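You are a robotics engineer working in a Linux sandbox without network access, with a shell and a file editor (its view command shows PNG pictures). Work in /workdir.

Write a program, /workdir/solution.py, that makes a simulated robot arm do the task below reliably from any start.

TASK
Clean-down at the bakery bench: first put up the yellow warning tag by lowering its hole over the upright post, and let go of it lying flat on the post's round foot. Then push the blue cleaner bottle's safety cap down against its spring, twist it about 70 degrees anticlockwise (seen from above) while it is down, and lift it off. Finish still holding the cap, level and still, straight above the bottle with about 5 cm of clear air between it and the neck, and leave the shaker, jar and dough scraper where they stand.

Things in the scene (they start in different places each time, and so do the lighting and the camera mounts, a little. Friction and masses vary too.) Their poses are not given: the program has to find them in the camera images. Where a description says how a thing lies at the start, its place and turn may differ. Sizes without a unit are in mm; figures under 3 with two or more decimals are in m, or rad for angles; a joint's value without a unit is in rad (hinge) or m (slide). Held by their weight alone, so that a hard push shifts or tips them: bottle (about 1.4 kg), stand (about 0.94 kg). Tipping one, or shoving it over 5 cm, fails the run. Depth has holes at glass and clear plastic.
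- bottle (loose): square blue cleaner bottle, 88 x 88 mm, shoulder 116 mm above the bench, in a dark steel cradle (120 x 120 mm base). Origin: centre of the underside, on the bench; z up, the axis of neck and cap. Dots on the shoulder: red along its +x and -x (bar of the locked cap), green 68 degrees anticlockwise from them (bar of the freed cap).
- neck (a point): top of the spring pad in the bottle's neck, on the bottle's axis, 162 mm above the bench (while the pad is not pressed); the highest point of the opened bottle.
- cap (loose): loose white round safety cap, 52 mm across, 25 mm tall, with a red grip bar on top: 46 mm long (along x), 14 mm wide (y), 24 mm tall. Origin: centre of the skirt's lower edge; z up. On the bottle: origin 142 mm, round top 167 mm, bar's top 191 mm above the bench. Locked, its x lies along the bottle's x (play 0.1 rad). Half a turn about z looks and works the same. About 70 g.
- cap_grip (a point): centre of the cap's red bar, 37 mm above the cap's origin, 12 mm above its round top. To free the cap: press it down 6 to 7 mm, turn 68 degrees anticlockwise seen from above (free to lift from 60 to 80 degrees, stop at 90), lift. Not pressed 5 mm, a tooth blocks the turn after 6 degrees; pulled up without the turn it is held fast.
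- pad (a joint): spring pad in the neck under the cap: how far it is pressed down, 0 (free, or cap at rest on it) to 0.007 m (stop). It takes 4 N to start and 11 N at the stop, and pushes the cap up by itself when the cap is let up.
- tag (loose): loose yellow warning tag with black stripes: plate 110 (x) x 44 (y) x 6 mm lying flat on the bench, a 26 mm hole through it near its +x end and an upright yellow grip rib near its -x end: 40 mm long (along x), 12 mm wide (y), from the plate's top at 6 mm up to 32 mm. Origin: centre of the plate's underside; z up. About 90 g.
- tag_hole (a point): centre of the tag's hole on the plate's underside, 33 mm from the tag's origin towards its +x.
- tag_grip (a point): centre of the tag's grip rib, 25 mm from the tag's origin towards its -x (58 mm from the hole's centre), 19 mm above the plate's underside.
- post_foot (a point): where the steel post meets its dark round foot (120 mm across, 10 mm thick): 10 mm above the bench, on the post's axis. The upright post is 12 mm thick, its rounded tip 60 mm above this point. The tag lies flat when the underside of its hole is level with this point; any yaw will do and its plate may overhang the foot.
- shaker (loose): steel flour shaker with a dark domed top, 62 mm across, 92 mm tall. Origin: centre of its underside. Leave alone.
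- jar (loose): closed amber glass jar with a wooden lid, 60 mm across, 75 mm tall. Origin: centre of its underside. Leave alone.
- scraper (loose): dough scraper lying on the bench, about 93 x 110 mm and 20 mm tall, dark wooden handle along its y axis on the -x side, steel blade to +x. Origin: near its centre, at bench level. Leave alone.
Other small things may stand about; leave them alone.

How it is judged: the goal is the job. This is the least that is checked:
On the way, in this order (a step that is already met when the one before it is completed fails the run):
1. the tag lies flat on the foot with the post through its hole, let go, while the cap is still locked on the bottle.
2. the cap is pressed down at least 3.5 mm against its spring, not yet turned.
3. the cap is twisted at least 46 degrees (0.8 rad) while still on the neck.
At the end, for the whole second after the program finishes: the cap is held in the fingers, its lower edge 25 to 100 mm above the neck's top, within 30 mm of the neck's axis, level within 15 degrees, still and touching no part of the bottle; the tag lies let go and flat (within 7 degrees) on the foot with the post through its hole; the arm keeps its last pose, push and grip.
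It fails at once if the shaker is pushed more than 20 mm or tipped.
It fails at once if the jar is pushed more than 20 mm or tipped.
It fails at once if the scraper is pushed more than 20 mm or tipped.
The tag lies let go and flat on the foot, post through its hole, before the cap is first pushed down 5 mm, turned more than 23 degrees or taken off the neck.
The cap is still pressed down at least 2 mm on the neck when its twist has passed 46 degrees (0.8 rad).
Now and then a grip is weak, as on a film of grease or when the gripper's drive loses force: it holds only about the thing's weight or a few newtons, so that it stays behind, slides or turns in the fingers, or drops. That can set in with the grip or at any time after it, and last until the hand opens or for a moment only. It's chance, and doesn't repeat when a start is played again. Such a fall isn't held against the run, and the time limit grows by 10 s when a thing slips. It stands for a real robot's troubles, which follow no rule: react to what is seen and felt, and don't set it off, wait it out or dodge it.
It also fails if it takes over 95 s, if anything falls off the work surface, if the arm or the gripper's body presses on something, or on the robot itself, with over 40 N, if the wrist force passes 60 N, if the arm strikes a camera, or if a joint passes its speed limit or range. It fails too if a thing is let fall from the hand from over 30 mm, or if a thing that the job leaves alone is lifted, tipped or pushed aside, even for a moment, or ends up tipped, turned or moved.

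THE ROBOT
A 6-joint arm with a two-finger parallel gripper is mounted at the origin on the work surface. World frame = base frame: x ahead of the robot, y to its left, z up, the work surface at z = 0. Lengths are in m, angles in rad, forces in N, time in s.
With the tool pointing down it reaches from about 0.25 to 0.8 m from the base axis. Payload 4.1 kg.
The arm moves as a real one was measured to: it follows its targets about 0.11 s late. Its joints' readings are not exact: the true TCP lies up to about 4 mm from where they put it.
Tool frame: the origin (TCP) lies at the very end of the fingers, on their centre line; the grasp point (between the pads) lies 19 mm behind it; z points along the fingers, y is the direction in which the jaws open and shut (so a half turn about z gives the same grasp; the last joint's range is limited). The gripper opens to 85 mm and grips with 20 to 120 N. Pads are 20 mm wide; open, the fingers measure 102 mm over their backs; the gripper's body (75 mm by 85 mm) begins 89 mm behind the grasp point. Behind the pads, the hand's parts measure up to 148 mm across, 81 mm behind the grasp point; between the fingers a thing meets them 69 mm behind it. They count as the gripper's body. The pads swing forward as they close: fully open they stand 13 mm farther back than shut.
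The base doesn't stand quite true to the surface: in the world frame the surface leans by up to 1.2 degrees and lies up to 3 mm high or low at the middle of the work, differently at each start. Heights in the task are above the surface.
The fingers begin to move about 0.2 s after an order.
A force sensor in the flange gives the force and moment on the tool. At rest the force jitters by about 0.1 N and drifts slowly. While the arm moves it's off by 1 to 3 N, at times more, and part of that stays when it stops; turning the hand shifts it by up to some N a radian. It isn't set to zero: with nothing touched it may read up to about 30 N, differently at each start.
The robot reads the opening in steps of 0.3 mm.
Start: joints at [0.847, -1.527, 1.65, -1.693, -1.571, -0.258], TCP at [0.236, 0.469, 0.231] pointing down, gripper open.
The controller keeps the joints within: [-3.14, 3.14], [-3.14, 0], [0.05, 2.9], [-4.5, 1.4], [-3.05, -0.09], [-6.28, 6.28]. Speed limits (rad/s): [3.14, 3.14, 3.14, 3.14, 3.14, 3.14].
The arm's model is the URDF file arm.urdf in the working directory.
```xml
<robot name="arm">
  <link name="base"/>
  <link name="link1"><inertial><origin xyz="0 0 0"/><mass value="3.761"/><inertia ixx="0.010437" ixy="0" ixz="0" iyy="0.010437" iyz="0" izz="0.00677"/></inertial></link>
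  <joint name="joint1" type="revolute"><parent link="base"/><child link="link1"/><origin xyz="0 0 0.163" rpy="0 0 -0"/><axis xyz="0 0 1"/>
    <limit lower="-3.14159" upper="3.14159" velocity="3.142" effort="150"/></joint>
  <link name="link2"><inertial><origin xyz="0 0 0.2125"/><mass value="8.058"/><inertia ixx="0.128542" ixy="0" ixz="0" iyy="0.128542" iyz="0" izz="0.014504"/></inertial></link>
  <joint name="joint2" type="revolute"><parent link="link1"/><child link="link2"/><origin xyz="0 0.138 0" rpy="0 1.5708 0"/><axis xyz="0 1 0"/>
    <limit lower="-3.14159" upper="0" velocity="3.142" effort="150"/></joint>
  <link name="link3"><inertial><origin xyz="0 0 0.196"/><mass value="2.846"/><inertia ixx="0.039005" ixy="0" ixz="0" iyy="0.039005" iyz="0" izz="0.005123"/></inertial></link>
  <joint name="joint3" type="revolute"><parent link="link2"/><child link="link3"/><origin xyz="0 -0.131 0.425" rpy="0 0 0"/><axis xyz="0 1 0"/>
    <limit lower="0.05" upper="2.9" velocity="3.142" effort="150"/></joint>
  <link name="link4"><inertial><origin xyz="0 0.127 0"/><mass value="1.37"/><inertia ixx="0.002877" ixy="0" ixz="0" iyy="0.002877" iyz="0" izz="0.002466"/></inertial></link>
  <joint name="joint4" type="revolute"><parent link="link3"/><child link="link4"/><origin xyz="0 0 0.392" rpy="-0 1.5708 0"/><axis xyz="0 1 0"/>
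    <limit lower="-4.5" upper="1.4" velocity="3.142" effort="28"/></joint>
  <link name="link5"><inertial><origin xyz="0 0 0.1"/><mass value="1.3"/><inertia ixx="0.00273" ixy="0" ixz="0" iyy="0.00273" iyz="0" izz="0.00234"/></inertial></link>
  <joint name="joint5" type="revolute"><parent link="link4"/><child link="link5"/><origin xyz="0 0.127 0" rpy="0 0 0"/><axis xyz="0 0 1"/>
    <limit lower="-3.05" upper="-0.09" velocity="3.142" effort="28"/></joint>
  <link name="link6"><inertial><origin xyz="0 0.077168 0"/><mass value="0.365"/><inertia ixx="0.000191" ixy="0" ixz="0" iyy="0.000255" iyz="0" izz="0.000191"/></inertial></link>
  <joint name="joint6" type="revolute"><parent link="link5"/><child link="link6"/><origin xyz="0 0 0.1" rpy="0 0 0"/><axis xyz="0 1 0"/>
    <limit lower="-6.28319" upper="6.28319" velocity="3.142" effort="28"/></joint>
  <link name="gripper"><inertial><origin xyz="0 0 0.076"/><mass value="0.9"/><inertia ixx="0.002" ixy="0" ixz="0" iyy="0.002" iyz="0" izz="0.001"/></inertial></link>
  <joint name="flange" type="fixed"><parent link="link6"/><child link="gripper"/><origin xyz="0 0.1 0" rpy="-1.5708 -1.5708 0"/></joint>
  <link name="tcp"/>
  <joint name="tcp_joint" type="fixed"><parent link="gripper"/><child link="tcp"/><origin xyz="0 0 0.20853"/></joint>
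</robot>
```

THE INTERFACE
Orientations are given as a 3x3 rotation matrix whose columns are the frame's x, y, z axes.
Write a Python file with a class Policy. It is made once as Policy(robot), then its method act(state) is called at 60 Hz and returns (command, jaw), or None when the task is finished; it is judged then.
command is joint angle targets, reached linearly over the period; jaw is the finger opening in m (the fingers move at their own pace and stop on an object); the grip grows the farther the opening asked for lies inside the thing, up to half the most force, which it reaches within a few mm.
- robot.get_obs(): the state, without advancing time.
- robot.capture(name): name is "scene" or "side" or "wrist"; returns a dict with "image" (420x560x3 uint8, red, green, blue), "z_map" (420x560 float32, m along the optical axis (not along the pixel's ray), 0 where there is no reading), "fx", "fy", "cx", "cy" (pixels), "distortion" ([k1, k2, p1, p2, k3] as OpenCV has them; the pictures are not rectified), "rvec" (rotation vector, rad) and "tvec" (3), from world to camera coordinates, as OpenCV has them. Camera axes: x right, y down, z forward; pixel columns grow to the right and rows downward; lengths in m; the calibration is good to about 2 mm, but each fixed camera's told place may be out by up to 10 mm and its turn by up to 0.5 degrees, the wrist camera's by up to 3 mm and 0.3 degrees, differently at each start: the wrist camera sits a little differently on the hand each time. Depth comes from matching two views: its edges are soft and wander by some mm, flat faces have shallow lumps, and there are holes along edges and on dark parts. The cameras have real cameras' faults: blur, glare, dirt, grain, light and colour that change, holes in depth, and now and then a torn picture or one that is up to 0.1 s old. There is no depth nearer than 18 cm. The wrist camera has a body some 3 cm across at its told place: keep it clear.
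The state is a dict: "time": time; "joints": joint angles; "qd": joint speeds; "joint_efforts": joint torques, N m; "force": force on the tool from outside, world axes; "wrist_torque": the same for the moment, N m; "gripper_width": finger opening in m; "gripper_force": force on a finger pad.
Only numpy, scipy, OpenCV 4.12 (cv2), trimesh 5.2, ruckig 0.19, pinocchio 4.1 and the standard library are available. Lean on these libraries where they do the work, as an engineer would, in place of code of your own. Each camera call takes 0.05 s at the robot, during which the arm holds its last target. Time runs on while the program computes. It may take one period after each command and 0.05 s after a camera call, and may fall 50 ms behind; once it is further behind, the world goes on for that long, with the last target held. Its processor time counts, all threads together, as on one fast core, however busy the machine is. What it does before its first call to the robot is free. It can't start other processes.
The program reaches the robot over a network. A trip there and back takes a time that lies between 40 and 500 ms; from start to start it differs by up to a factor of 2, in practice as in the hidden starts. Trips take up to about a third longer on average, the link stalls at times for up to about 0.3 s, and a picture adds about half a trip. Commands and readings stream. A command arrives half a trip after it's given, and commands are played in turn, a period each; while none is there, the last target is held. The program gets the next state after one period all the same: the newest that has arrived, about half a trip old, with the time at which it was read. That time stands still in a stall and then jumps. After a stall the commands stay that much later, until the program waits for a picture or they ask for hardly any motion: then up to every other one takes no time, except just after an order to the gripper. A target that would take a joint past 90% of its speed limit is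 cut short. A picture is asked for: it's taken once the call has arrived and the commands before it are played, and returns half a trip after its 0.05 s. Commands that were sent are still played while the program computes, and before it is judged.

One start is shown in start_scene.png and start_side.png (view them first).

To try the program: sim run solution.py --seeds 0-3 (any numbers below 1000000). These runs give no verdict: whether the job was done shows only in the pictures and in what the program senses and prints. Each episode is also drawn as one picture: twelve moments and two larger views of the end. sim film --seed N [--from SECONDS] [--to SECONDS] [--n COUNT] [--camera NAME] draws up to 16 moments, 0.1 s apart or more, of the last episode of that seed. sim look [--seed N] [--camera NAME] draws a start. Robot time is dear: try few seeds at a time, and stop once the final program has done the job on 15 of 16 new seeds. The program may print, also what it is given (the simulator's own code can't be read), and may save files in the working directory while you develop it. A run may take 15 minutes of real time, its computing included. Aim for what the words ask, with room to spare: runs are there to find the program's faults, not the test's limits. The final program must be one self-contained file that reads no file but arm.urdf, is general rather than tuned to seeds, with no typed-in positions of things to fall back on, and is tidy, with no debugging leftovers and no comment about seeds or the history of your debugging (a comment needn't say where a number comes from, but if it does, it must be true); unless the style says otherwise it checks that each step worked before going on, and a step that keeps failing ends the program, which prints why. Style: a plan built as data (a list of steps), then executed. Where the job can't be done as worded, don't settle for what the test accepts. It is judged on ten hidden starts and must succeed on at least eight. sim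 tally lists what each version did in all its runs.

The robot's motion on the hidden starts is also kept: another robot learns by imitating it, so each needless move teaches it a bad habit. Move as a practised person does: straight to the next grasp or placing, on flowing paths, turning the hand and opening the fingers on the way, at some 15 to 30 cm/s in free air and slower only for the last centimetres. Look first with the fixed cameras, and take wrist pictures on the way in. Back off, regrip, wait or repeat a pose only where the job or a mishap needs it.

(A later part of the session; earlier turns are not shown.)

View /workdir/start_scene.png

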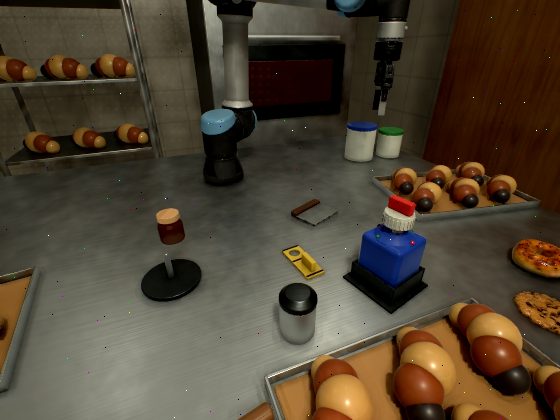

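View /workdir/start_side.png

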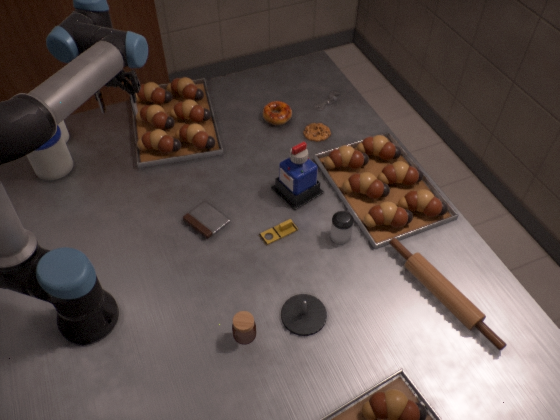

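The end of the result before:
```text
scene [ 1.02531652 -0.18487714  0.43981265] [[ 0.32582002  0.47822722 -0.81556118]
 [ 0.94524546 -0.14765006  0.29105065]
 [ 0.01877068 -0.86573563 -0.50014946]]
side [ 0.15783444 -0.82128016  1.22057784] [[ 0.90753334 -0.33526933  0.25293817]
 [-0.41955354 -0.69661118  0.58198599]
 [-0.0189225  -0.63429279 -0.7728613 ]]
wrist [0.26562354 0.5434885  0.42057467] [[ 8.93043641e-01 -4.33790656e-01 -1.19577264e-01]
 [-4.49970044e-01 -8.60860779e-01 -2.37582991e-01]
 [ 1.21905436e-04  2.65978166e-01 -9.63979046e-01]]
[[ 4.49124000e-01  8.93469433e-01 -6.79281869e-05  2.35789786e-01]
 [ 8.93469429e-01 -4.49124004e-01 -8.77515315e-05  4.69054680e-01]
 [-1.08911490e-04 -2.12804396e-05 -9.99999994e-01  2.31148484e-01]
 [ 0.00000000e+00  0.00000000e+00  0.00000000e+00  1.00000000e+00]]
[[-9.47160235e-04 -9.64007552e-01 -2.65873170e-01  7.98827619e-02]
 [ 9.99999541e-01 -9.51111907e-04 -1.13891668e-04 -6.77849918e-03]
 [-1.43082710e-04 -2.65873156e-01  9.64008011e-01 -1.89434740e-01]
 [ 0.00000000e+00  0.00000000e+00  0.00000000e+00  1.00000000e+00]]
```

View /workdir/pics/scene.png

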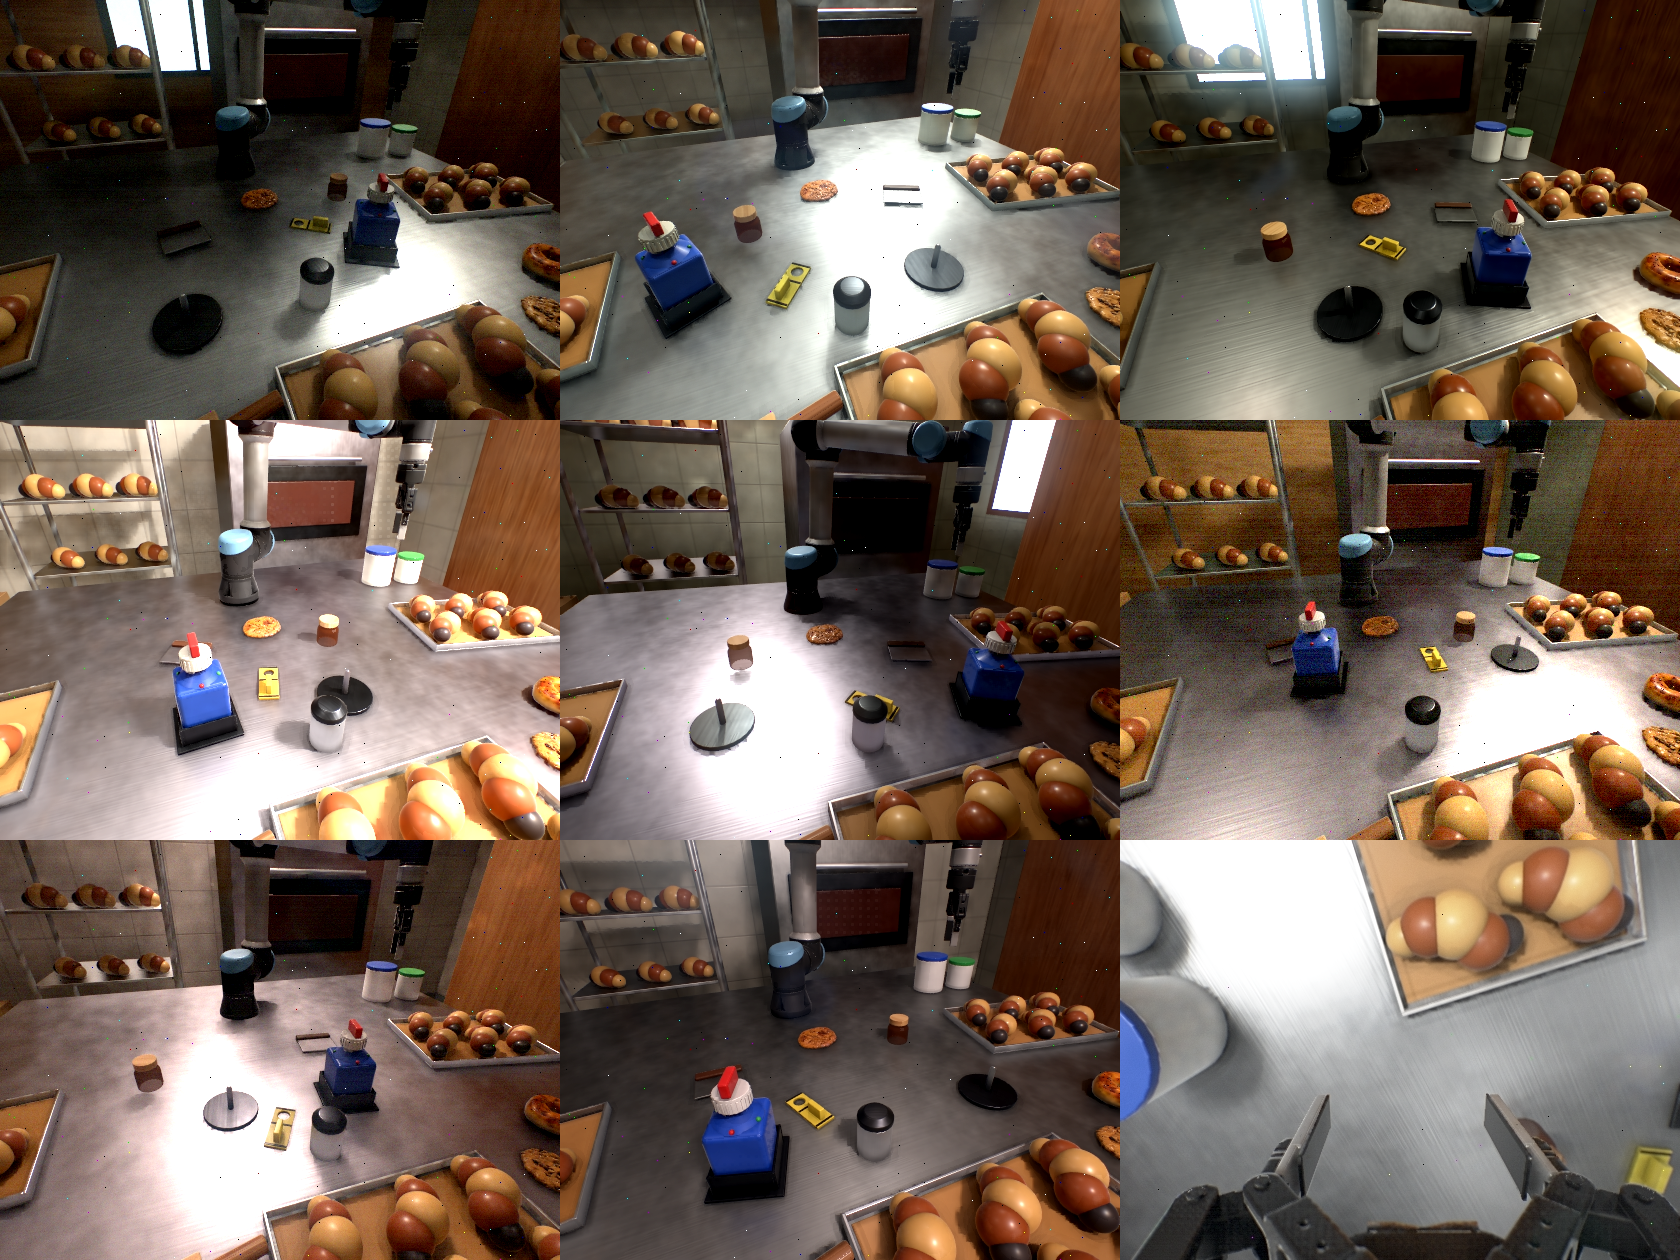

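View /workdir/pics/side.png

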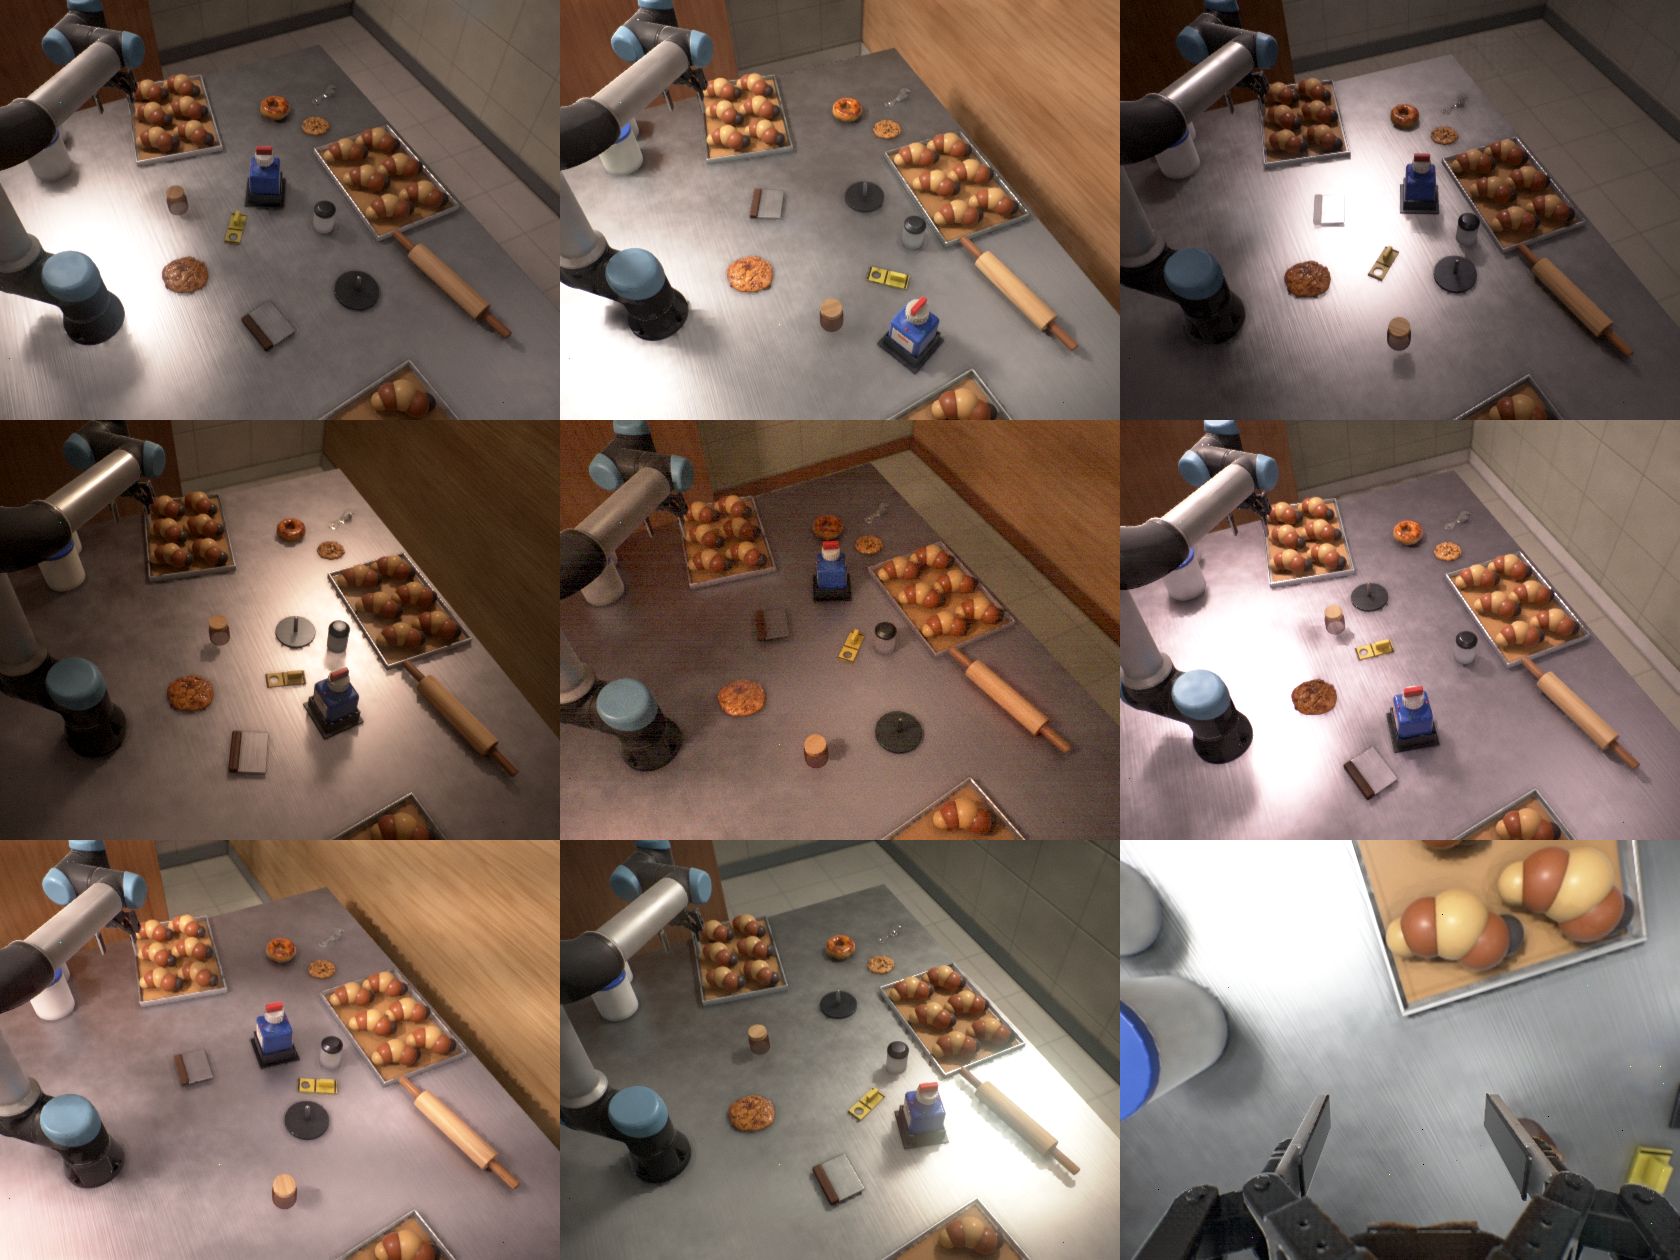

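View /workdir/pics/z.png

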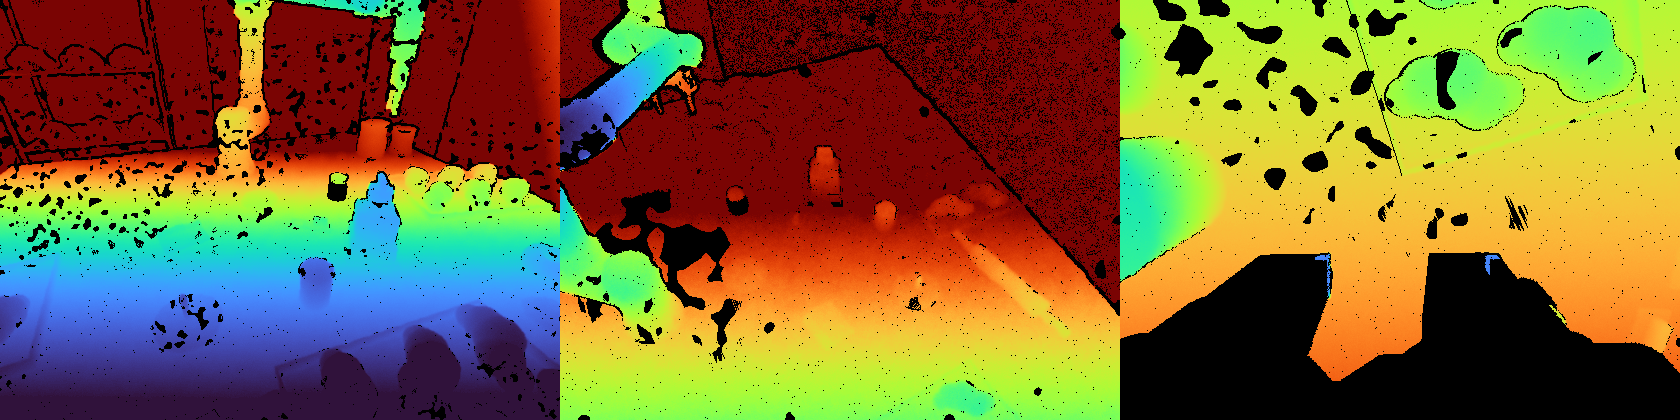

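```bash
cd /workdir; cat > v2.py <<'E'
import pickle,glob,cv2,numpy as np
D=[pickle.load(open(f,'rb')) for f in sorted(glob.glob('data/g*.pkl'))]
def cloud(c):
    K=np.array([[c['fx'],0,c['cx']],[0,c['fy'],c['cy']],[0,0,1]])
    u,v=np.meshgrid(np.arange(560.),np.arange(420.))
    n=cv2.undistortPoints(np.stack([u,v],-1).reshape(-1,1,2),K,c['distortion']).reshape(420,560,2)
    P=np.dstack([n,np.ones((420,560))])*c['z_map'][...,None]
    R=cv2.Rodrigues(c['rvec'])[0]
    return (P-c['tvec'])@R,K
X,Y=np.meshgrid(np.arange(.2,.85,.002),np.arange(.42,-.42,-.002))
rows=[]
for d in D:
  row=[]
  for n in['scene','side']:
    c=d[n];P,K=cloud(c)
    m=(c['z_map']>0)&(P[...,0]>.25)&(P[...,0]<.75)&(abs(P[...,1])<.35)&(abs(P[...,2])<.04)
    Q=P[m];A=np.c_[Q[:,:2]-[.5,0],np.ones(len(Q))];w=np.ones(len(Q),bool)
    for t in(.01,.006,.004,.004):
        p=np.linalg.lstsq(A[w],Q[w,2],rcond=None)[0];r=Q[:,2]-A@p;w=abs(r)<t
    print(n,p.round(4),r[w].std().round(4),w.mean().round(2))
    H=P[...,2]-(P[...,0]-.5)*p[0]-P[...,1]*p[1]-p[2];H[c['z_map']==0]=-1
    G=np.stack([X,Y,(X-.5)*p[0]+Y*p[1]+p[2]+.01],-1)
    uv=cv2.projectPoints(G.reshape(-1,3),c['rvec'],c['tvec'],K,c['distortion'])[0].reshape(*X.shape,2).astype('float32')
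    row.append(cv2.remap(c['image'][...,::-1].copy(),uv,None,cv2.INTER_LINEAR))
    h=cv2.remap(H.astype('float32'),uv,None,cv2.INTER_NEAREST)
    cc=cv2.applyColorMap(np.clip((h+.005)/.03*255,0,255).astype('uint8'),cv2.COLORMAP_TURBO);cc[h<-.5]=0;row.append(cc)
  rows.append(np.hstack(row))
cv2.imwrite('pics/a.png',np.vstack(rows[:4]));cv2.imwrite('pics/b.png',np.vstack(rows[4:]))
E
python3 v2.py
```

View /workdir/pics/a.png

View /workdir/pics/b.png

```text
scene [-0.0043  0.0175  0.0127] 0.0011 0.87
side [-0.0066  0.0145 -0.0061] 0.0021 0.62
scene [-0.0146  0.0023 -0.0054] 0.0011 0.86
side [-0.0211 -0.0006 -0.0036] 0.0022 0.64
scene [ 0.0006  0.0208 -0.0017] 0.0011 0.87
side [0.0103 0.0187 0.0041] 0.0021 0.62
scene [ 0.0206  0.0033 -0.0075] 0.0011 0.89
side [ 0.0221 -0.0016 -0.0081] 0.0021 0.61
scene [-0.0178 -0.0044  0.0121] 0.0011 0.88
side [-0.016  -0.0005  0.0022] 0.0021 0.64
scene [-0.0038  0.0129  0.0001] 0.0011 0.91
side [0.0015 0.0221 0.0082] 0.0022 0.62
scene [-0.0121  0.0053  0.0044] 0.0011 0.89
side [-0.0083  0.0043  0.0085] 0.0021 0.67
scene [0.0035 0.0186 0.0044] 0.0011 0.87
side [ 0.0091  0.0137 -0.0002] 0.0021 0.61
```

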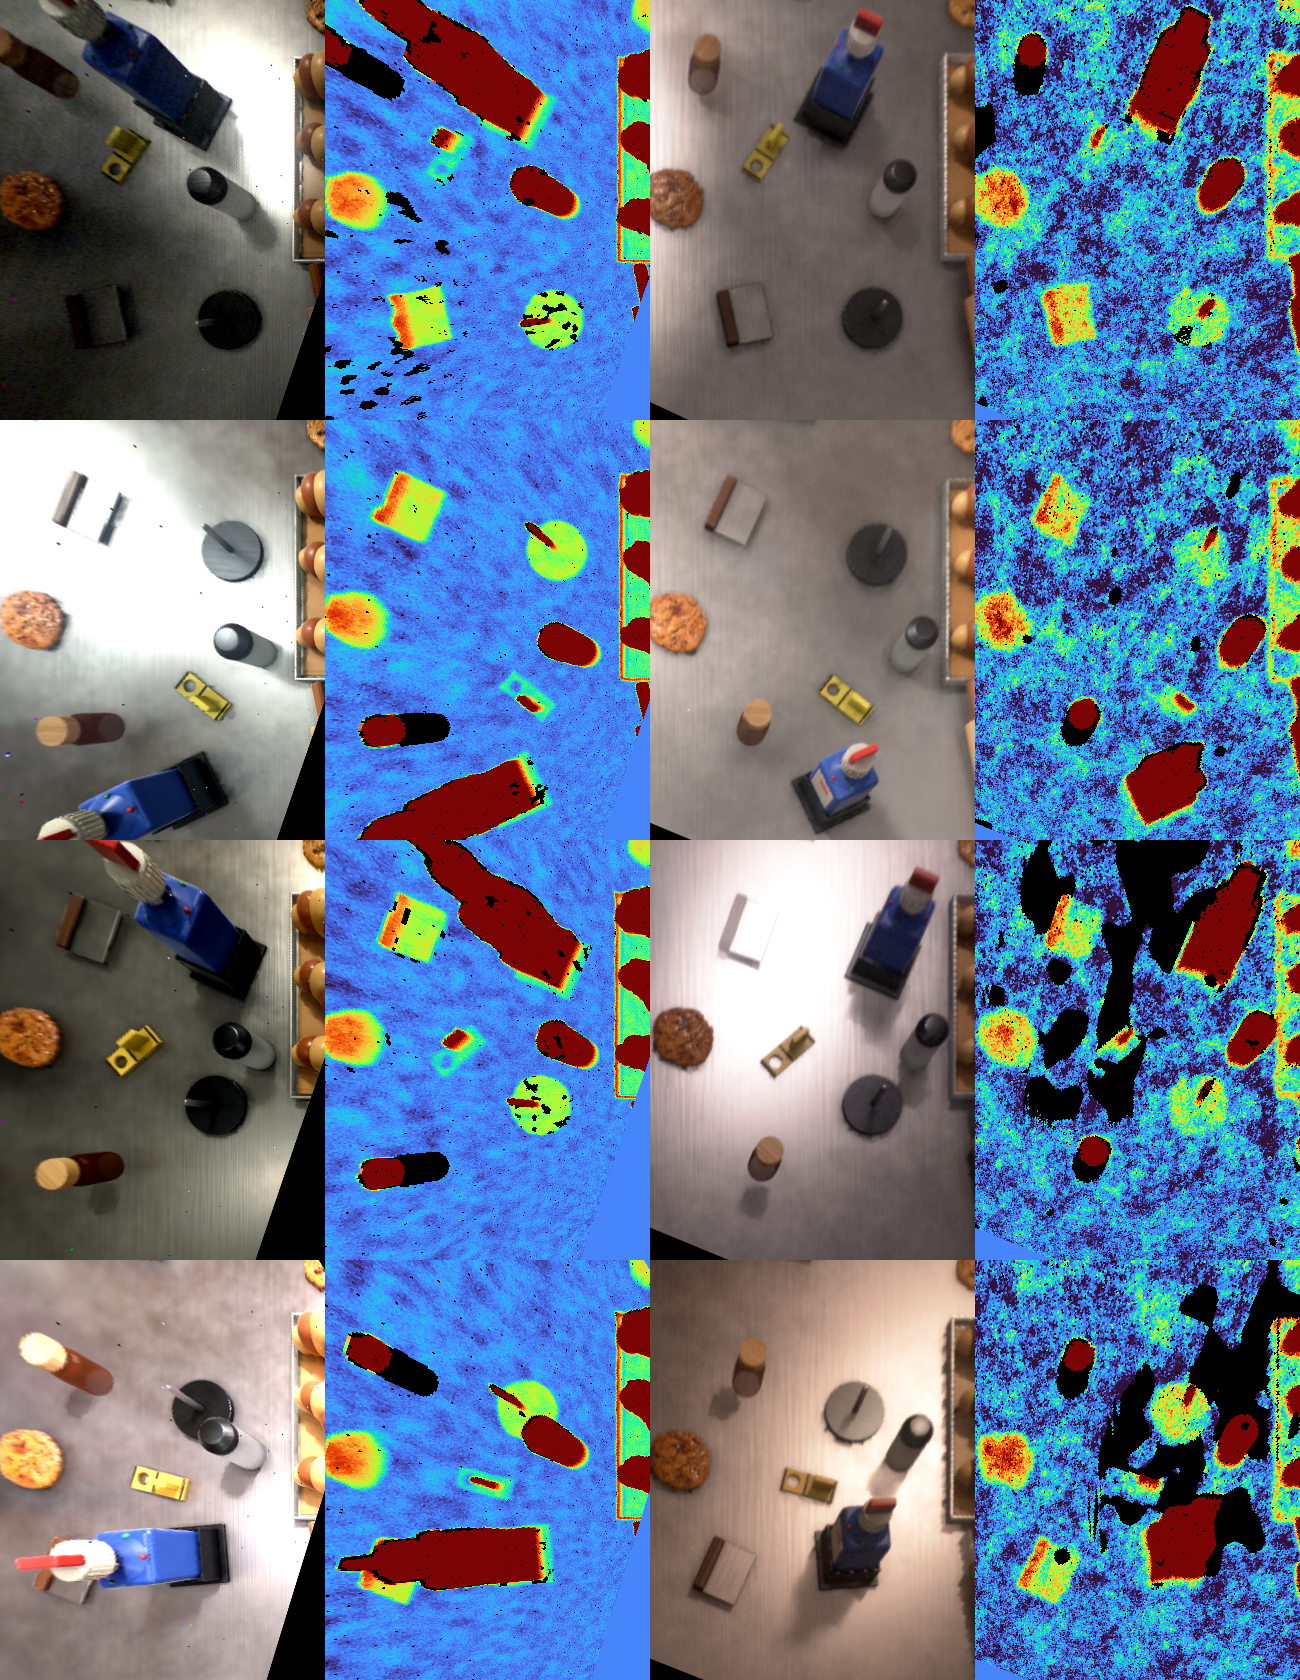

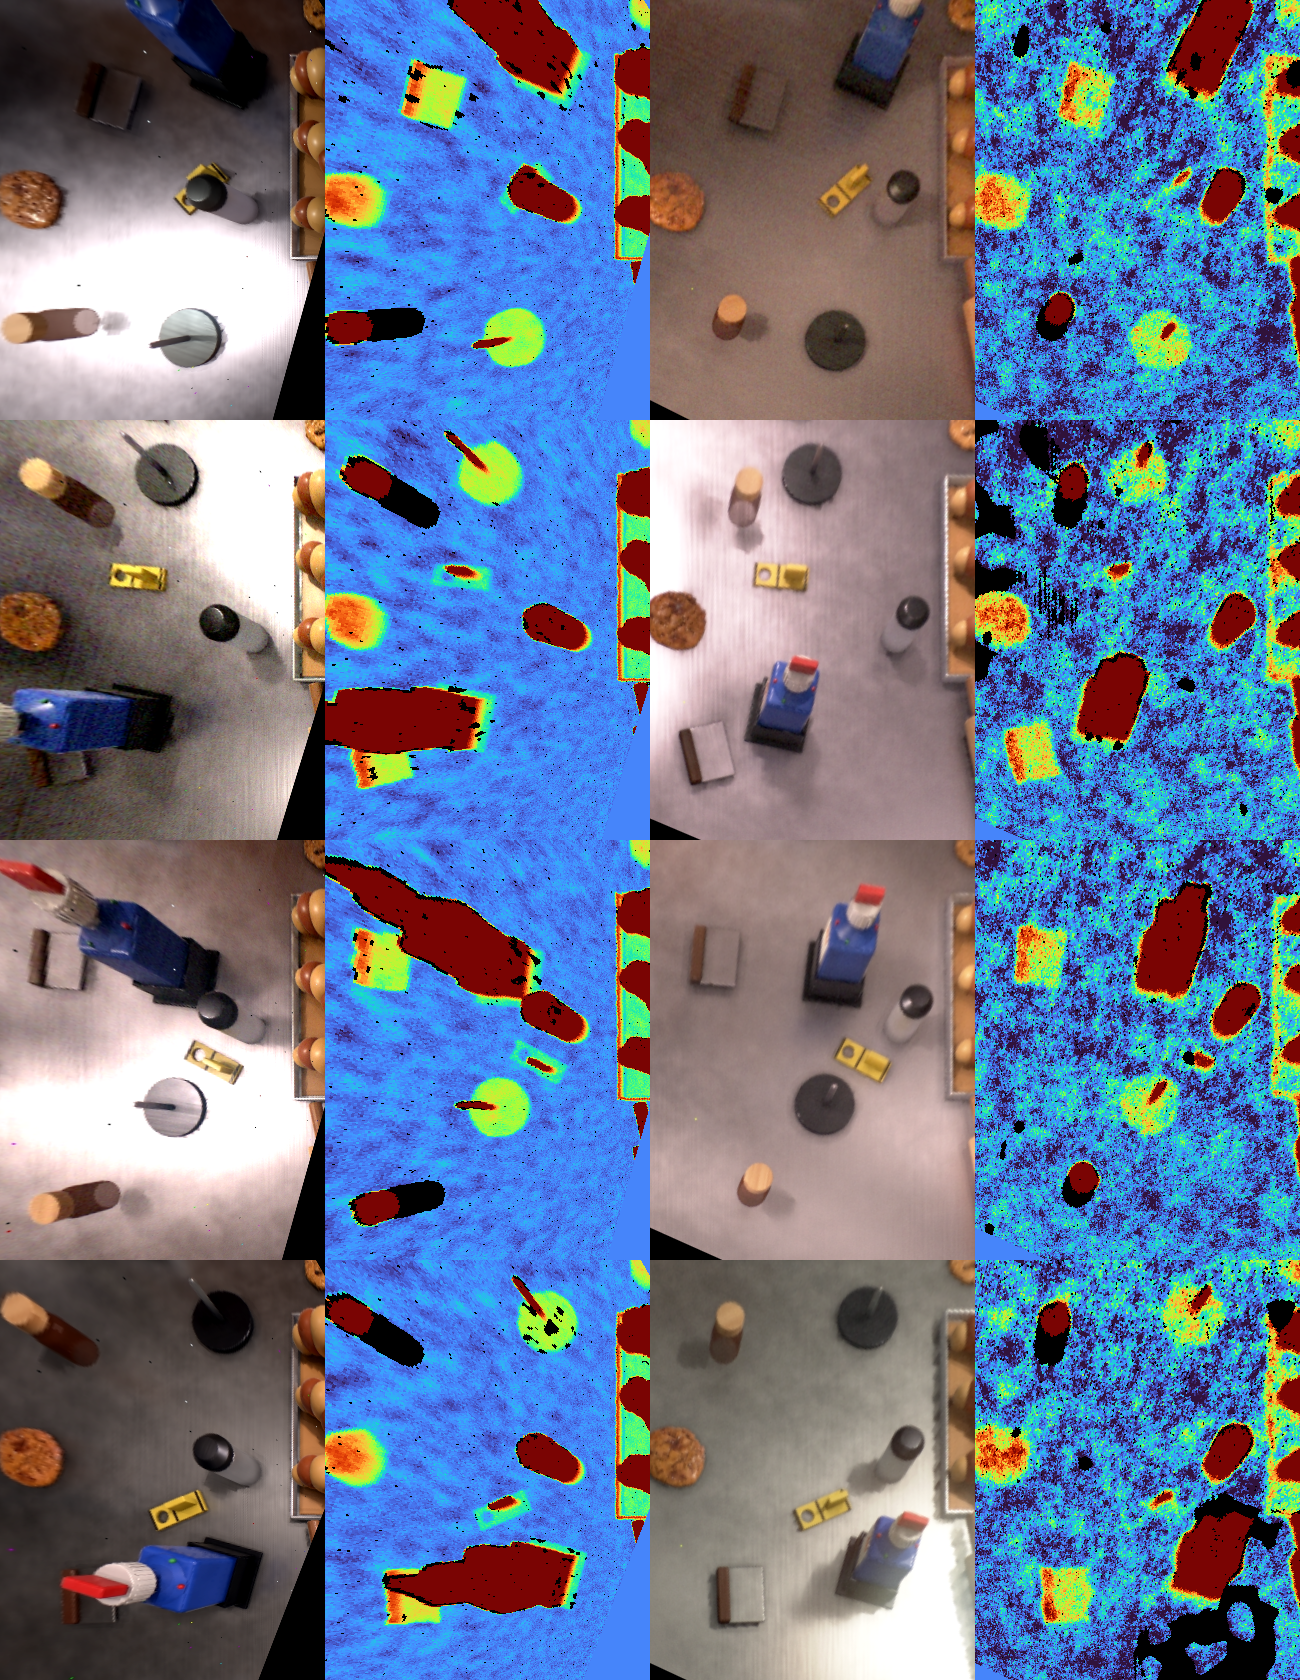

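```bash
cd /workdir; cat > v3.py <<'E'
import pickle,glob,cv2,numpy as np
D=[pickle.load(open(f,'rb')) for f in sorted(glob.glob('data/g*.pkl'))]
rows=[]
T=[(.45,.11),(.6,-.14),(.47,0),(.52,-.025),(.59,.04),(.46,.11),(.62,-.02),(.56,-.08)]
for n in['scene','side']:
  r1=[];r2=[]
  for d,t in zip(D,T):
    c=d[n];K=np.array([[c['fx'],0,c['cx']],[0,c['fy'],c['cy']],[0,0,1]])
    u,v=cv2.projectPoints(np.array([[*t,0.]]),c['rvec'],c['tvec'],K,c['distortion'])[0].ravel().astype(int)
    im=c['image'][v-35:v+35,u-35:u+35].astype('float32')
    g=np.median(im.reshape(-1,3),0);w=cv2.GaussianBlur(im,(0,0),.7)*g.mean()/g
    R,G,B=cv2.split(w)
    y=(np.minimum(R,G)-B-1.0*np.maximum(R-G,0)*.5)/(w.max(2)+15)
    r1.append(cv2.resize(im[...,::-1].astype('uint8'),None,fx=3,fy=3,interpolation=0))
    r2.append(cv2.resize(cv2.applyColorMap(np.clip(y*255/.7,0,255).astype('uint8'),cv2.COLORMAP_TURBO),None,fx=3,fy=3,interpolation=0))
  rows+=[np.hstack(r1),np.hstack(r2)]
cv2.imwrite('pics/a.png',np.vstack(rows))
E
python3 v3.py
```

View /workdir/pics/a.png

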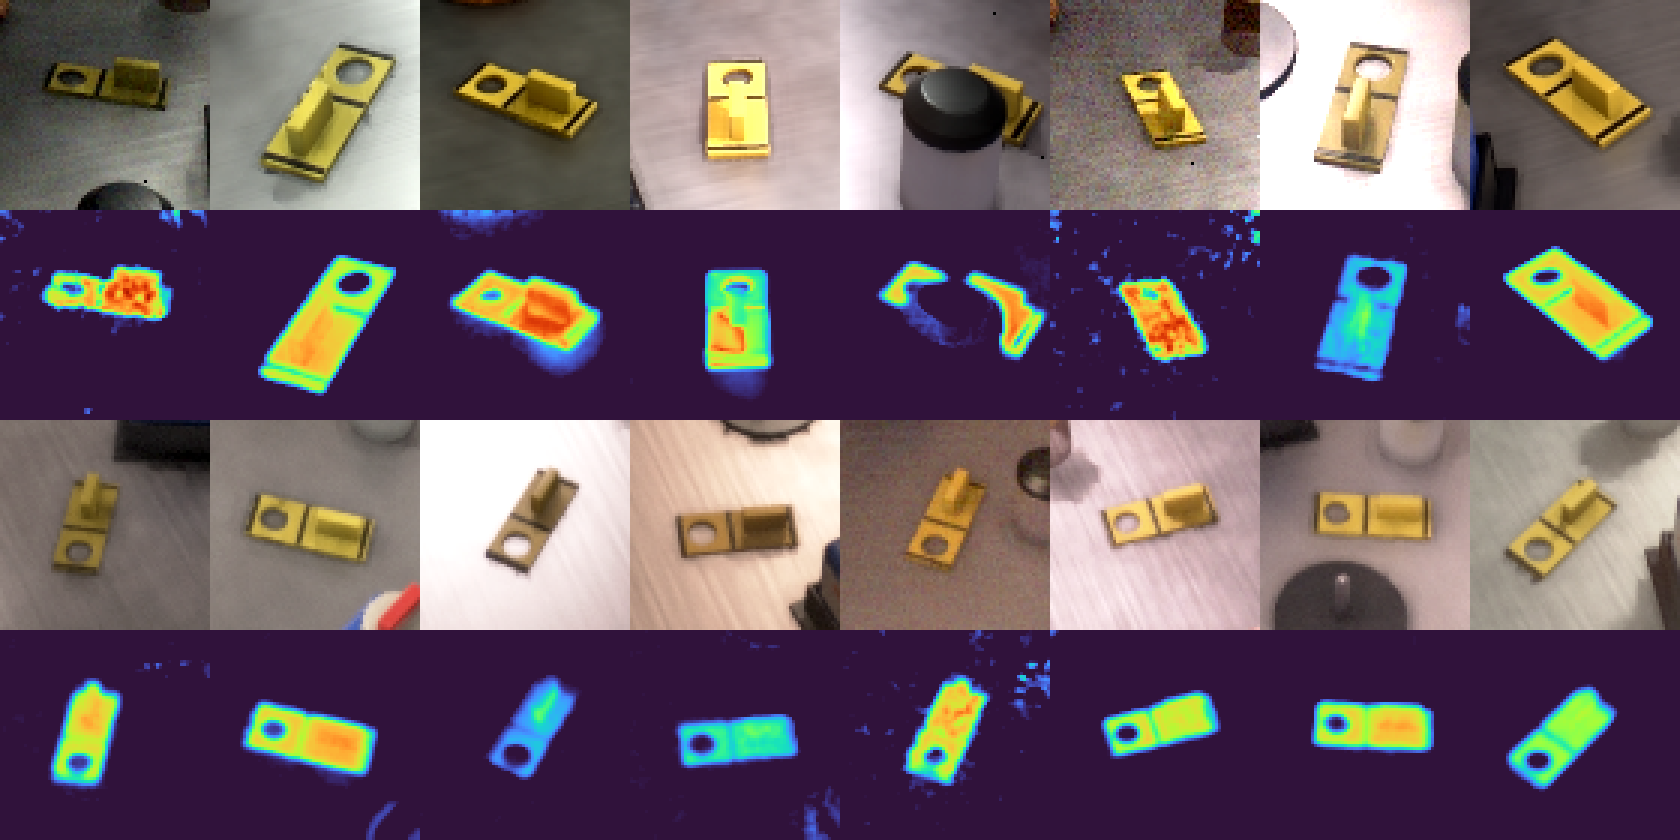

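```bash
cd /workdir; cat > core.py <<'E'
import cv2
import numpy as np
import pinocchio as pin
from scipy.optimize import least_squares
from scipy.spatial.transform import Rotation

cv2.setNumThreads(1)
DT = 1 / 60
UP = np.array([0.0, 0.0, 1.0])

def wrap(a, period=2*np.pi):
    return (a + period / 2) % period - period / 2

def heading(yaw):
    return np.array([np.cos(yaw), np.sin(yaw), 0.0])

def rot2(yaw):
    return np.array([[np.cos(yaw), -np.sin(yaw)], [np.sin(yaw), np.cos(yaw)]])

def box(x0, x1, half_y):
    return np.array([[x0, -half_y], [x1, -half_y], [x1, half_y], [x0, half_y]])

def circle(radius, n=48):
    a = np.arange(n) * 2 * np.pi / n
    return radius * np.c_[np.cos(a), np.sin(a)]

def fit_plane(pts, limits):
    A = np.c_[pts[:, :2], np.ones(len(pts))]
    plane = np.array([0, 0, np.median(pts[:, 2])])
    for limit in limits:
        near = abs(pts[:, 2] - A @ plane) < limit
        plane = np.linalg.lstsq(A[near], pts[near, 2], rcond=None)[0]
    return plane

def plane_z(plane, xy):
    return xy[..., 0] * plane[0] + xy[..., 1] * plane[1] + plane[2]

class View:
    rays = {}
    def __init__(self, shot):
        self.K = np.array([[shot["fx"], 0, shot["cx"]], [0, shot["fy"], shot["cy"]], [0, 0, 1]])
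        self.dist = np.asarray(shot["distortion"], float)
        self.R = cv2.Rodrigues(np.asarray(shot["rvec"], float))[0]
        self.eye = -self.R.T @ np.asarray(shot["tvec"], float)
        depth = shot["z_map"]
        self.valid = depth > 0
        self.xyz = cv2.transform(self._rays(depth.shape) * depth[..., None], np.c_[self.R.T, self.eye])
        x, y, z = self.xyz[::4, ::4].transpose(2, 0, 1)
        bench = self.valid[::4, ::4] & in_reach(x, y) & (abs(z) < 0.035)
        pts = self.xyz[::4, ::4][bench].astype(float)
        self.plane = fit_plane(pts, (0.012, 0.007, 0.004, 0.003))
        self.height = np.where(self.valid, self.xyz[..., 2] - plane_z(self.plane.astype(np.float32), self.xyz), -1)
        rgb = cv2.medianBlur(shot["image"], 3)
        grey = rgb[::4, ::4][bench & (abs(self.height[::4, ::4]) < 0.004)].astype(np.float32)
        unclipped = grey[grey.max(1) < 245]
        grey = (unclipped if len(unclipped) > 100 else grey).mean(0)
        self.rgb = rgb * (grey.mean() / grey)

    def _rays(self, shape):
        key = self.K.tobytes()
        if key not in self.rays:
            h, w = shape
            u, v = np.meshgrid(np.arange(w // 4) * 4 + 1.5, np.arange(h // 4) * 4 + 1.5)
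            xy = cv2.undistortPoints(np.dstack([u, v]).reshape(-1, 1, 2), self.K, self.dist)
            xy = cv2.resize(xy.reshape(*u.shape, 2).astype(np.float32), (w, h))
            self.rays[key] = np.dstack([xy, np.ones(shape, np.float32)])
        return self.rays[key]

    def project(self, pts):
        c = (pts - self.eye) @ self.R.T
        x, y = c[..., 0] / c[..., 2], c[..., 1] / c[..., 2]
        k1, k2, p1, p2, k3 = self.dist
        r = x * x + y * y
        s = 1 + r * (k1 + r * (k2 + r * k3))
        u = x * s + 2 * p1 * x * y + p2 * (r + 2 * x * x)
        v = y * s + 2 * p2 * x * y + p1 * (r + 2 * y * y)
        return np.stack([u * self.K[0, 0] + self.K[0, 2], v * self.K[1, 1] + self.K[1, 2]], -1)

    def sample(self, image, pts, mode=cv2.INTER_LINEAR, fill=0):
        return cv2.remap(image, self.project(pts).astype(np.float32), None, mode, borderValue=fill)

    def on_bench(self, xy, height=0.0):
        return np.concatenate([xy, (plane_z(self.plane, xy) + height)[..., None]], -1)

    def yellow(self):
        r, g, b = cv2.split(self.rgb)
        return np.maximum((np.minimum(r, g) - b - 0.5 * np.maximum(r - g, 0)) / (np.maximum(r, g) + 15), 0)

    def red(self):
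        r, g, b = cv2.split(self.rgb)
        return (r - np.maximum(g, b)) / (r + 15)

    def blue(self):
        r, g, b = cv2.split(self.rgb)
        return (b - np.maximum(r, g)) / (b + 15)

def in_reach(x, y):
    r = np.hypot(x, y)
    return (r > 0.22) & (r < 0.85) & (x > 0.1) & (abs(y) < 0.5)

def grid(centre, half, cell):
    a = np.arange(-round(half / cell), round(half / cell) + 1) * cell
    return np.dstack(np.meshgrid(centre[0] + a, centre[1] + a))

def tag_silhouette(yaw, lean, cell):
    n = round(0.075 / cell)
    image = np.zeros((2 * n + 1, 2 * n + 1), np.uint8)
    R = rot2(yaw)
    def fill(pts, value):
        hull = cv2.convexHull(np.round((pts / cell + n) * 16).astype(np.int32))
        cv2.fillConvexPoly(image, hull, value, cv2.LINE_AA, 4)
    fill(box(-.055, .055, .022) @ R.T, 255)
    fill((circle(.013, 16) + [.033, 0]) @ R.T, 0)
    rib = box(-.045, -.005, .006) @ R.T
    fill(np.r_[rib, rib + lean * .026], 255)
    return image.astype(np.float32)

def match_tag(view, yellow, xy, search, yaws, cell, height=0.006):
    cells = grid(xy, search + 0.075, cell)
    top = view.sample(yellow, view.on_bench(cells, height))
    ray = view.on_bench(xy, height + .026) - view.eye
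    best = []
    for yaw in yaws:
        score = cv2.matchTemplate(top, tag_silhouette(yaw, -ray[:2] / ray[2], cell), cv2.TM_CCOEFF_NORMED)
        i, j = np.unravel_index(score.argmax(), score.shape)
        n = (len(top) - len(score)) // 2
        best.append((float(score[i, j]), cells[i + n, j + n], yaw))
    return max(best, key=lambda b: b[0])

def spot_tag(view):
    yellow = view.yellow() * (view.height < 0.05)
    cells = grid((0.5, 0), 0.45, 0.005)
    top = view.sample(yellow, view.on_bench(cells, .006)) * in_reach(cells[..., 0], cells[..., 1])
    blobs = cv2.GaussianBlur(top, (0, 0), 3) - cv2.GaussianBlur(top, (0, 0), 8)
    found = []
    for _ in range(2):
        i, j = np.unravel_index(blobs.argmax(), blobs.shape)
        s, xy, yaw = match_tag(view, yellow, cells[i, j], 0.036, np.radians(np.arange(0, 360, 10)), 0.003)
        found.append((s, xy, yaw, blobs[i,j]))
        if s > 0.8: break
        cv2.circle(blobs, (int(j), int(i)), 14, 0, -1)
    return max(found, key=lambda b: b[0])

def splat(pts, cells, cell):
    ij = np.round((pts[:, :2] - cells[0, 0]) / cell).astype(int)
    n = len(cells)
    ij = ij[((ij >= 0) & (ij < n)).all(1)]
    return np.bincount(ij[:, 1] * n + ij[:, 0], minlength=n * n).reshape(n, n).astype(np.float32)

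def ring(inner, outer, cell):
    r = np.linalg.norm(grid((0, 0), outer, cell), axis=2)
    k = ((r >= inner) & (r <= outer)).astype(np.float32)
    return k / k.sum()

def post_scores(view, cells, cell):
    h = view.sample(view.height, view.on_bench(cells, .010), cv2.INTER_NEAREST, -1)
    foot = np.where((h < -.5) | (h > .03), 0, np.clip(1 - abs(h - .010) / .005, -1, 1)).astype(np.float32)
    bare = np.where((h < -.5) | (h > .03), 0, np.clip(1 - abs(h) / .005, -1, 1)).astype(np.float32)
    shape = cv2.filter2D(foot, -1, ring(0, .056, cell)) + cv2.filter2D(bare, -1, ring(.064, .080, cell))
    tall = (splat(view.xyz[(view.height > .03) & (view.height < .075)], cells, cell) > 0).astype(np.float32)
    stem = np.clip(cv2.filter2D(tall, -1, ring(0, .012, cell)) * 5, 0, 1) - np.clip(cv2.filter2D(tall, -1, ring(.03, .055, cell)) * 10, 0, 1)
    return shape, stem

def spot_post(views):
    cell = .004
    cells = grid((0.5, 0), 0.45, cell)
    scores = [sum(w * s for w, s in zip((1, .5), post_scores(v, cells, cell))) for v in views]
    total = sum(cv2.dilate(s, np.ones((5, 5))) for s in scores) * in_reach(cells[..., 0], cells[..., 1])
    at = cells[np.unravel_index(total.argmax(), total.shape)]
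    near = np.linalg.norm(cells - at, axis=2) < .025
    each = [(s[near].max(), cells[near][s[near].argmax()]) for s in scores]
    return each, total.max(), (total * (np.linalg.norm(cells - at, axis=2) > .06)).max()

def spot_cap(view):
    x, y = view.xyz[..., 0], view.xyz[..., 1]
    body = view.xyz[(view.blue() > .3) & (view.height > .04) & (view.height < .13) & in_reach(x, y)]
    cell=.01
    cells = grid((0.5, 0), 0.45, cell)
    count = cv2.blur(splat(body, cells, cell), (11, 11))
    at = cells[np.unravel_index(count.argmax(), count.shape)]
    near = (np.hypot(x - at[0], y - at[1]) < .09) & (view.height > .155) & (view.height < .21)
    bar = view.xyz[near & (view.red() > .35)][:, :2]
    c = np.median(bar,0)
    w, v = np.linalg.eigh(np.cov(bar.T))
    return c, np.degrees(np.arctan2(v[1,1], v[0,1]))%180, len(bar), np.sqrt(w)

class Arm:
    def __init__(self):
        self.model = pin.buildModelFromUrdf("arm.urdf")
        self.data = self.model.createData()
        self.tcp = self.model.getFrameId("tcp")

    def fk(self, q):
        pin.framesForwardKinematics(self.model, self.data, np.asarray(q, float))
        return self.data.oMf[self.tcp].copy()

    def ik(self, goal, q):
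        for _ in range(20):
            error = pin.log6(self.fk(q).actInv(goal)).vector
            if error @ error < 1e-12:
                break
            J = pin.computeFrameJacobian(self.model, self.data, q, self.tcp)
            q = q + np.linalg.solve(J.T @ J + 1e-6 * np.eye(6), J.T @ error)
        return q

def tool_pose(pose):
    c, s = np.cos(pose[3]), np.sin(pose[3])
    down = np.array([[c, s, 0], [s, -c, 0], [0, 0, -1]])
    return pin.SE3(pin.exp3(np.array([pose[4], pose[5], 0])) @ down, np.array(pose[:3]))

def smooth_path(start, legs, blend):
    times, poses = [0], [start]
    for pose, speed in legs:
        step = pose - poses[-1]
        times.append(times[-1] + max(np.linalg.norm(step[:3]) / speed, abs(step[3]) / 1.6, DT))
        poses.append(pose)
    window = np.hanning(round(blend / DT) + 2)[1:-1]
    t = np.arange(2 - len(window), np.ceil(times[-1] / DT) + len(window)) * DT
    return np.stack([np.convolve(np.interp(t, times, c), window / window.sum(), "valid") for c in np.transpose(poses)], 1)
E
cat > t1.py <<'E'
from core import *
import pickle,glob,time
for f in sorted(glob.glob('data/g*.pkl')):
    d=pickle.load(open(f,'rb'));t=time.process_time()
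    V=[View(d[n]) for n in('scene','side')];t1=time.process_time()
    print(f)
    for v in V: print(' tag',spot_tag(v))
    t2=time.process_time()
    print(' post',spot_post(V));t3=time.process_time()
    for v in V: print(' cap',spot_cap(v))
    print(np.diff([t,t1,t2,t3,time.process_time()]))
E
OMP_NUM_THREADS=1 python3 t1.py
```

```text
data/g0_936.pkl
 tag (0.8889740705490112, array([0.447, 0.109]), np.float64(4.014257279586958), np.float32(0.30416673))
 tag (0.914879322052002, array([0.43 , 0.116]), np.float64(4.1887902047863905), np.float32(0.2349425))
 post ([(np.float32(1.8952837), array([ 0.656, -0.22 ])), (np.float32(1.268545), array([ 0.648, -0.212]))], np.float32(3.1638288), np.float32(1.3890996))
 cap (array([0.5914109 , 0.19309655], dtype=float32), np.float64(153.77045798154288), 133, array([0.0038091 , 0.01648412]))
 cap (array([0.5701785 , 0.20673731], dtype=float32), np.float64(165.32711864220752), 98, array([0.01120304, 0.01163257]))
[0.02604013 0.04585191 0.02953887 0.01788342]
data/g1_937.pkl
 tag (0.9325622320175171, array([ 0.602, -0.133]), np.float64(2.443460952792061), np.float32(0.25444263))
 tag (0.9223144054412842, array([ 0.592, -0.138]), np.float64(2.443460952792061), np.float32(0.2597521))
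 post ([(np.float32(2.0134587), array([0.664, 0.16 ])), (np.float32(0.7910315), array([0.66 , 0.152]))], np.float32(2.80449), np.float32(1.1681889))
 cap (array([ 0.5895813, -0.3168957], dtype=float32), np.float64(23.916132380479127), 237, array([0.00377962, 0.01629604]))
 cap (array([ 0.5602208 , -0.32793954], dtype=float32), np.float64(29.160738233596106), 115, array([0.00395532, 0.01348387]))
[0.01395922 0.04335652 0.02927836 0.01593296]
data/g2_938.pkl
 tag (0.9055761098861694, array([0.466, 0.   ]), np.float64(3.839724354387525), np.float32(0.27510542))
 tag (0.8647555708885193, array([0.477, 0.   ]), np.float64(3.839724354387525), np.float32(0.1297241))
 post ([(np.float32(1.9311615), array([ 0.628, -0.108])), (np.float32(1.1602166), array([ 0.644, -0.104]))], np.float32(3.0913782), np.float32(1.5720096))
 cap (array([0.658898  , 0.17190763], dtype=float32), np.float64(150.3459606034827), 229, array([0.00517995, 0.01702691]))
 cap (array([0.66163605, 0.18003674], dtype=float32), np.float64(169.76521942310984), 71, array([0.00370418, 0.01019387]))
[0.01415011 0.04427024 0.02956348 0.01718106]
data/g3_940.pkl
 tag (0.8875032067298889, array([ 0.516, -0.026]), np.float64(2.9670597283903604), np.float32(0.2193867))
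 tag (0.8833467364311218, array([ 0.517, -0.027]), np.float64(2.9670597283903604), np.float32(0.14449897))
 post ([(np.float32(1.6351643), array([0.604, 0.124])), (np.float32(0.8934685), array([0.612, 0.116]))], np.float32(2.5286326), np.float32(1.2665646))
 cap (array([ 0.60238755, -0.17071486], dtype=float32), np.float64(5.434915921789639), 201, array([0.00374928, 0.01868658]))
 cap (array([ 0.5824781 , -0.17575039], dtype=float32), np.float64(179.12632486377592), 41, array([0.00247345, 0.01062689]))
[0.01114492 0.04402873 0.02878477 0.01573018]
data/g4_1655.pkl
 tag (0.6831569075584412, array([0.817, 0.074]), np.float64(2.2689280275926285), np.float32(0.11147094))
 tag (0.9270753860473633, array([0.589, 0.042]), np.float64(3.839724354387525), np.float32(0.24012068))
 post ([(np.float32(1.979288), array([ 0.576, -0.256])), (np.float32(1.371107), array([ 0.568, -0.26 ]))], np.float32(3.350395), np.float32(1.2949427))
 cap (array([0.6602925 , 0.28080806], dtype=float32), np.float64(145.42039141286855), 227, array([0.00594544, 0.01904586]))
 cap (array([0.6448828 , 0.28552365], dtype=float32), np.float64(136.56122270854698), 71, array([0.00776673, 0.01203502]))
[0.01397082 0.06104971 0.02955327 0.01741587]
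data/g5_1658.pkl
 tag (0.9237452149391174, array([0.472, 0.108]), np.float64(2.9670597283903604), np.float32(0.28245533))
 tag (0.907825767993927, array([0.461, 0.11 ]), np.float64(2.9670597283903604), np.float32(0.21959484))
 post ([(np.float32(1.8335288), array([0.528, 0.312])), (np.float32(1.025112), array([0.528, 0.312]))], np.float32(2.8586407), np.float32(1.1875477))
 cap (array([ 0.48134175, -0.17749724], dtype=float32), np.float64(170.87909658407258), 128, array([0.00436811, 0.01890991]))
 cap (array([ 0.45728052, -0.17715728], dtype=float32), np.float64(176.37878579907377), 144, array([0.0050701, 0.012353 ]))
[0.01235625 0.04432138 0.03048939 0.01700871]
data/g6_1661.pkl
 tag (0.8463987112045288, array([ 0.625, -0.024]), np.float64(2.6179938779914944), np.float32(0.15077418))
 tag (0.9178258180618286, array([ 0.624, -0.016]), np.float64(2.6179938779914944), np.float32(0.25490028))
 post ([(np.float32(1.9603494), array([ 0.548, -0.112])), (np.float32(1.1696042), array([ 0.552, -0.108]))], np.float32(3.1299536), np.float32(1.1658152))
 cap (array([0.57878804, 0.14509362], dtype=float32), np.float64(169.38504479028737), 159, array([0.00416994, 0.01613649]))
 cap (array([0.5708981 , 0.15605389], dtype=float32), np.float64(3.4011755364193164), 94, array([0.00636651, 0.01097093]))
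[0.01687453 0.04656357 0.02978748 0.01716538]
data/g7_1664.pkl
 tag (0.9271911978721619, array([ 0.552, -0.079]), np.float64(3.490658503988659), np.float32(0.27926195))
 tag (0.9103603959083557, array([ 0.543, -0.077]), np.float64(3.490658503988659), np.float32(0.18697457))
 post ([(np.float32(1.8521907), array([0.644, 0.3  ])), (np.float32(1.0747948), array([0.636, 0.312]))], np.float32(2.9269855), np.float32(1.2507826))
 cap (array([ 0.6582953, -0.2086208], dtype=float32), np.float64(162.66798580662478), 415, array([0.00437294, 0.01422892]))
 cap (array([ 0.63552827, -0.20580478], dtype=float32), np.float64(160.37976332085046), 58, array([0.00271782, 0.01127883]))
[0.01144109 0.04454764 0.02883582 0.01656779]
```

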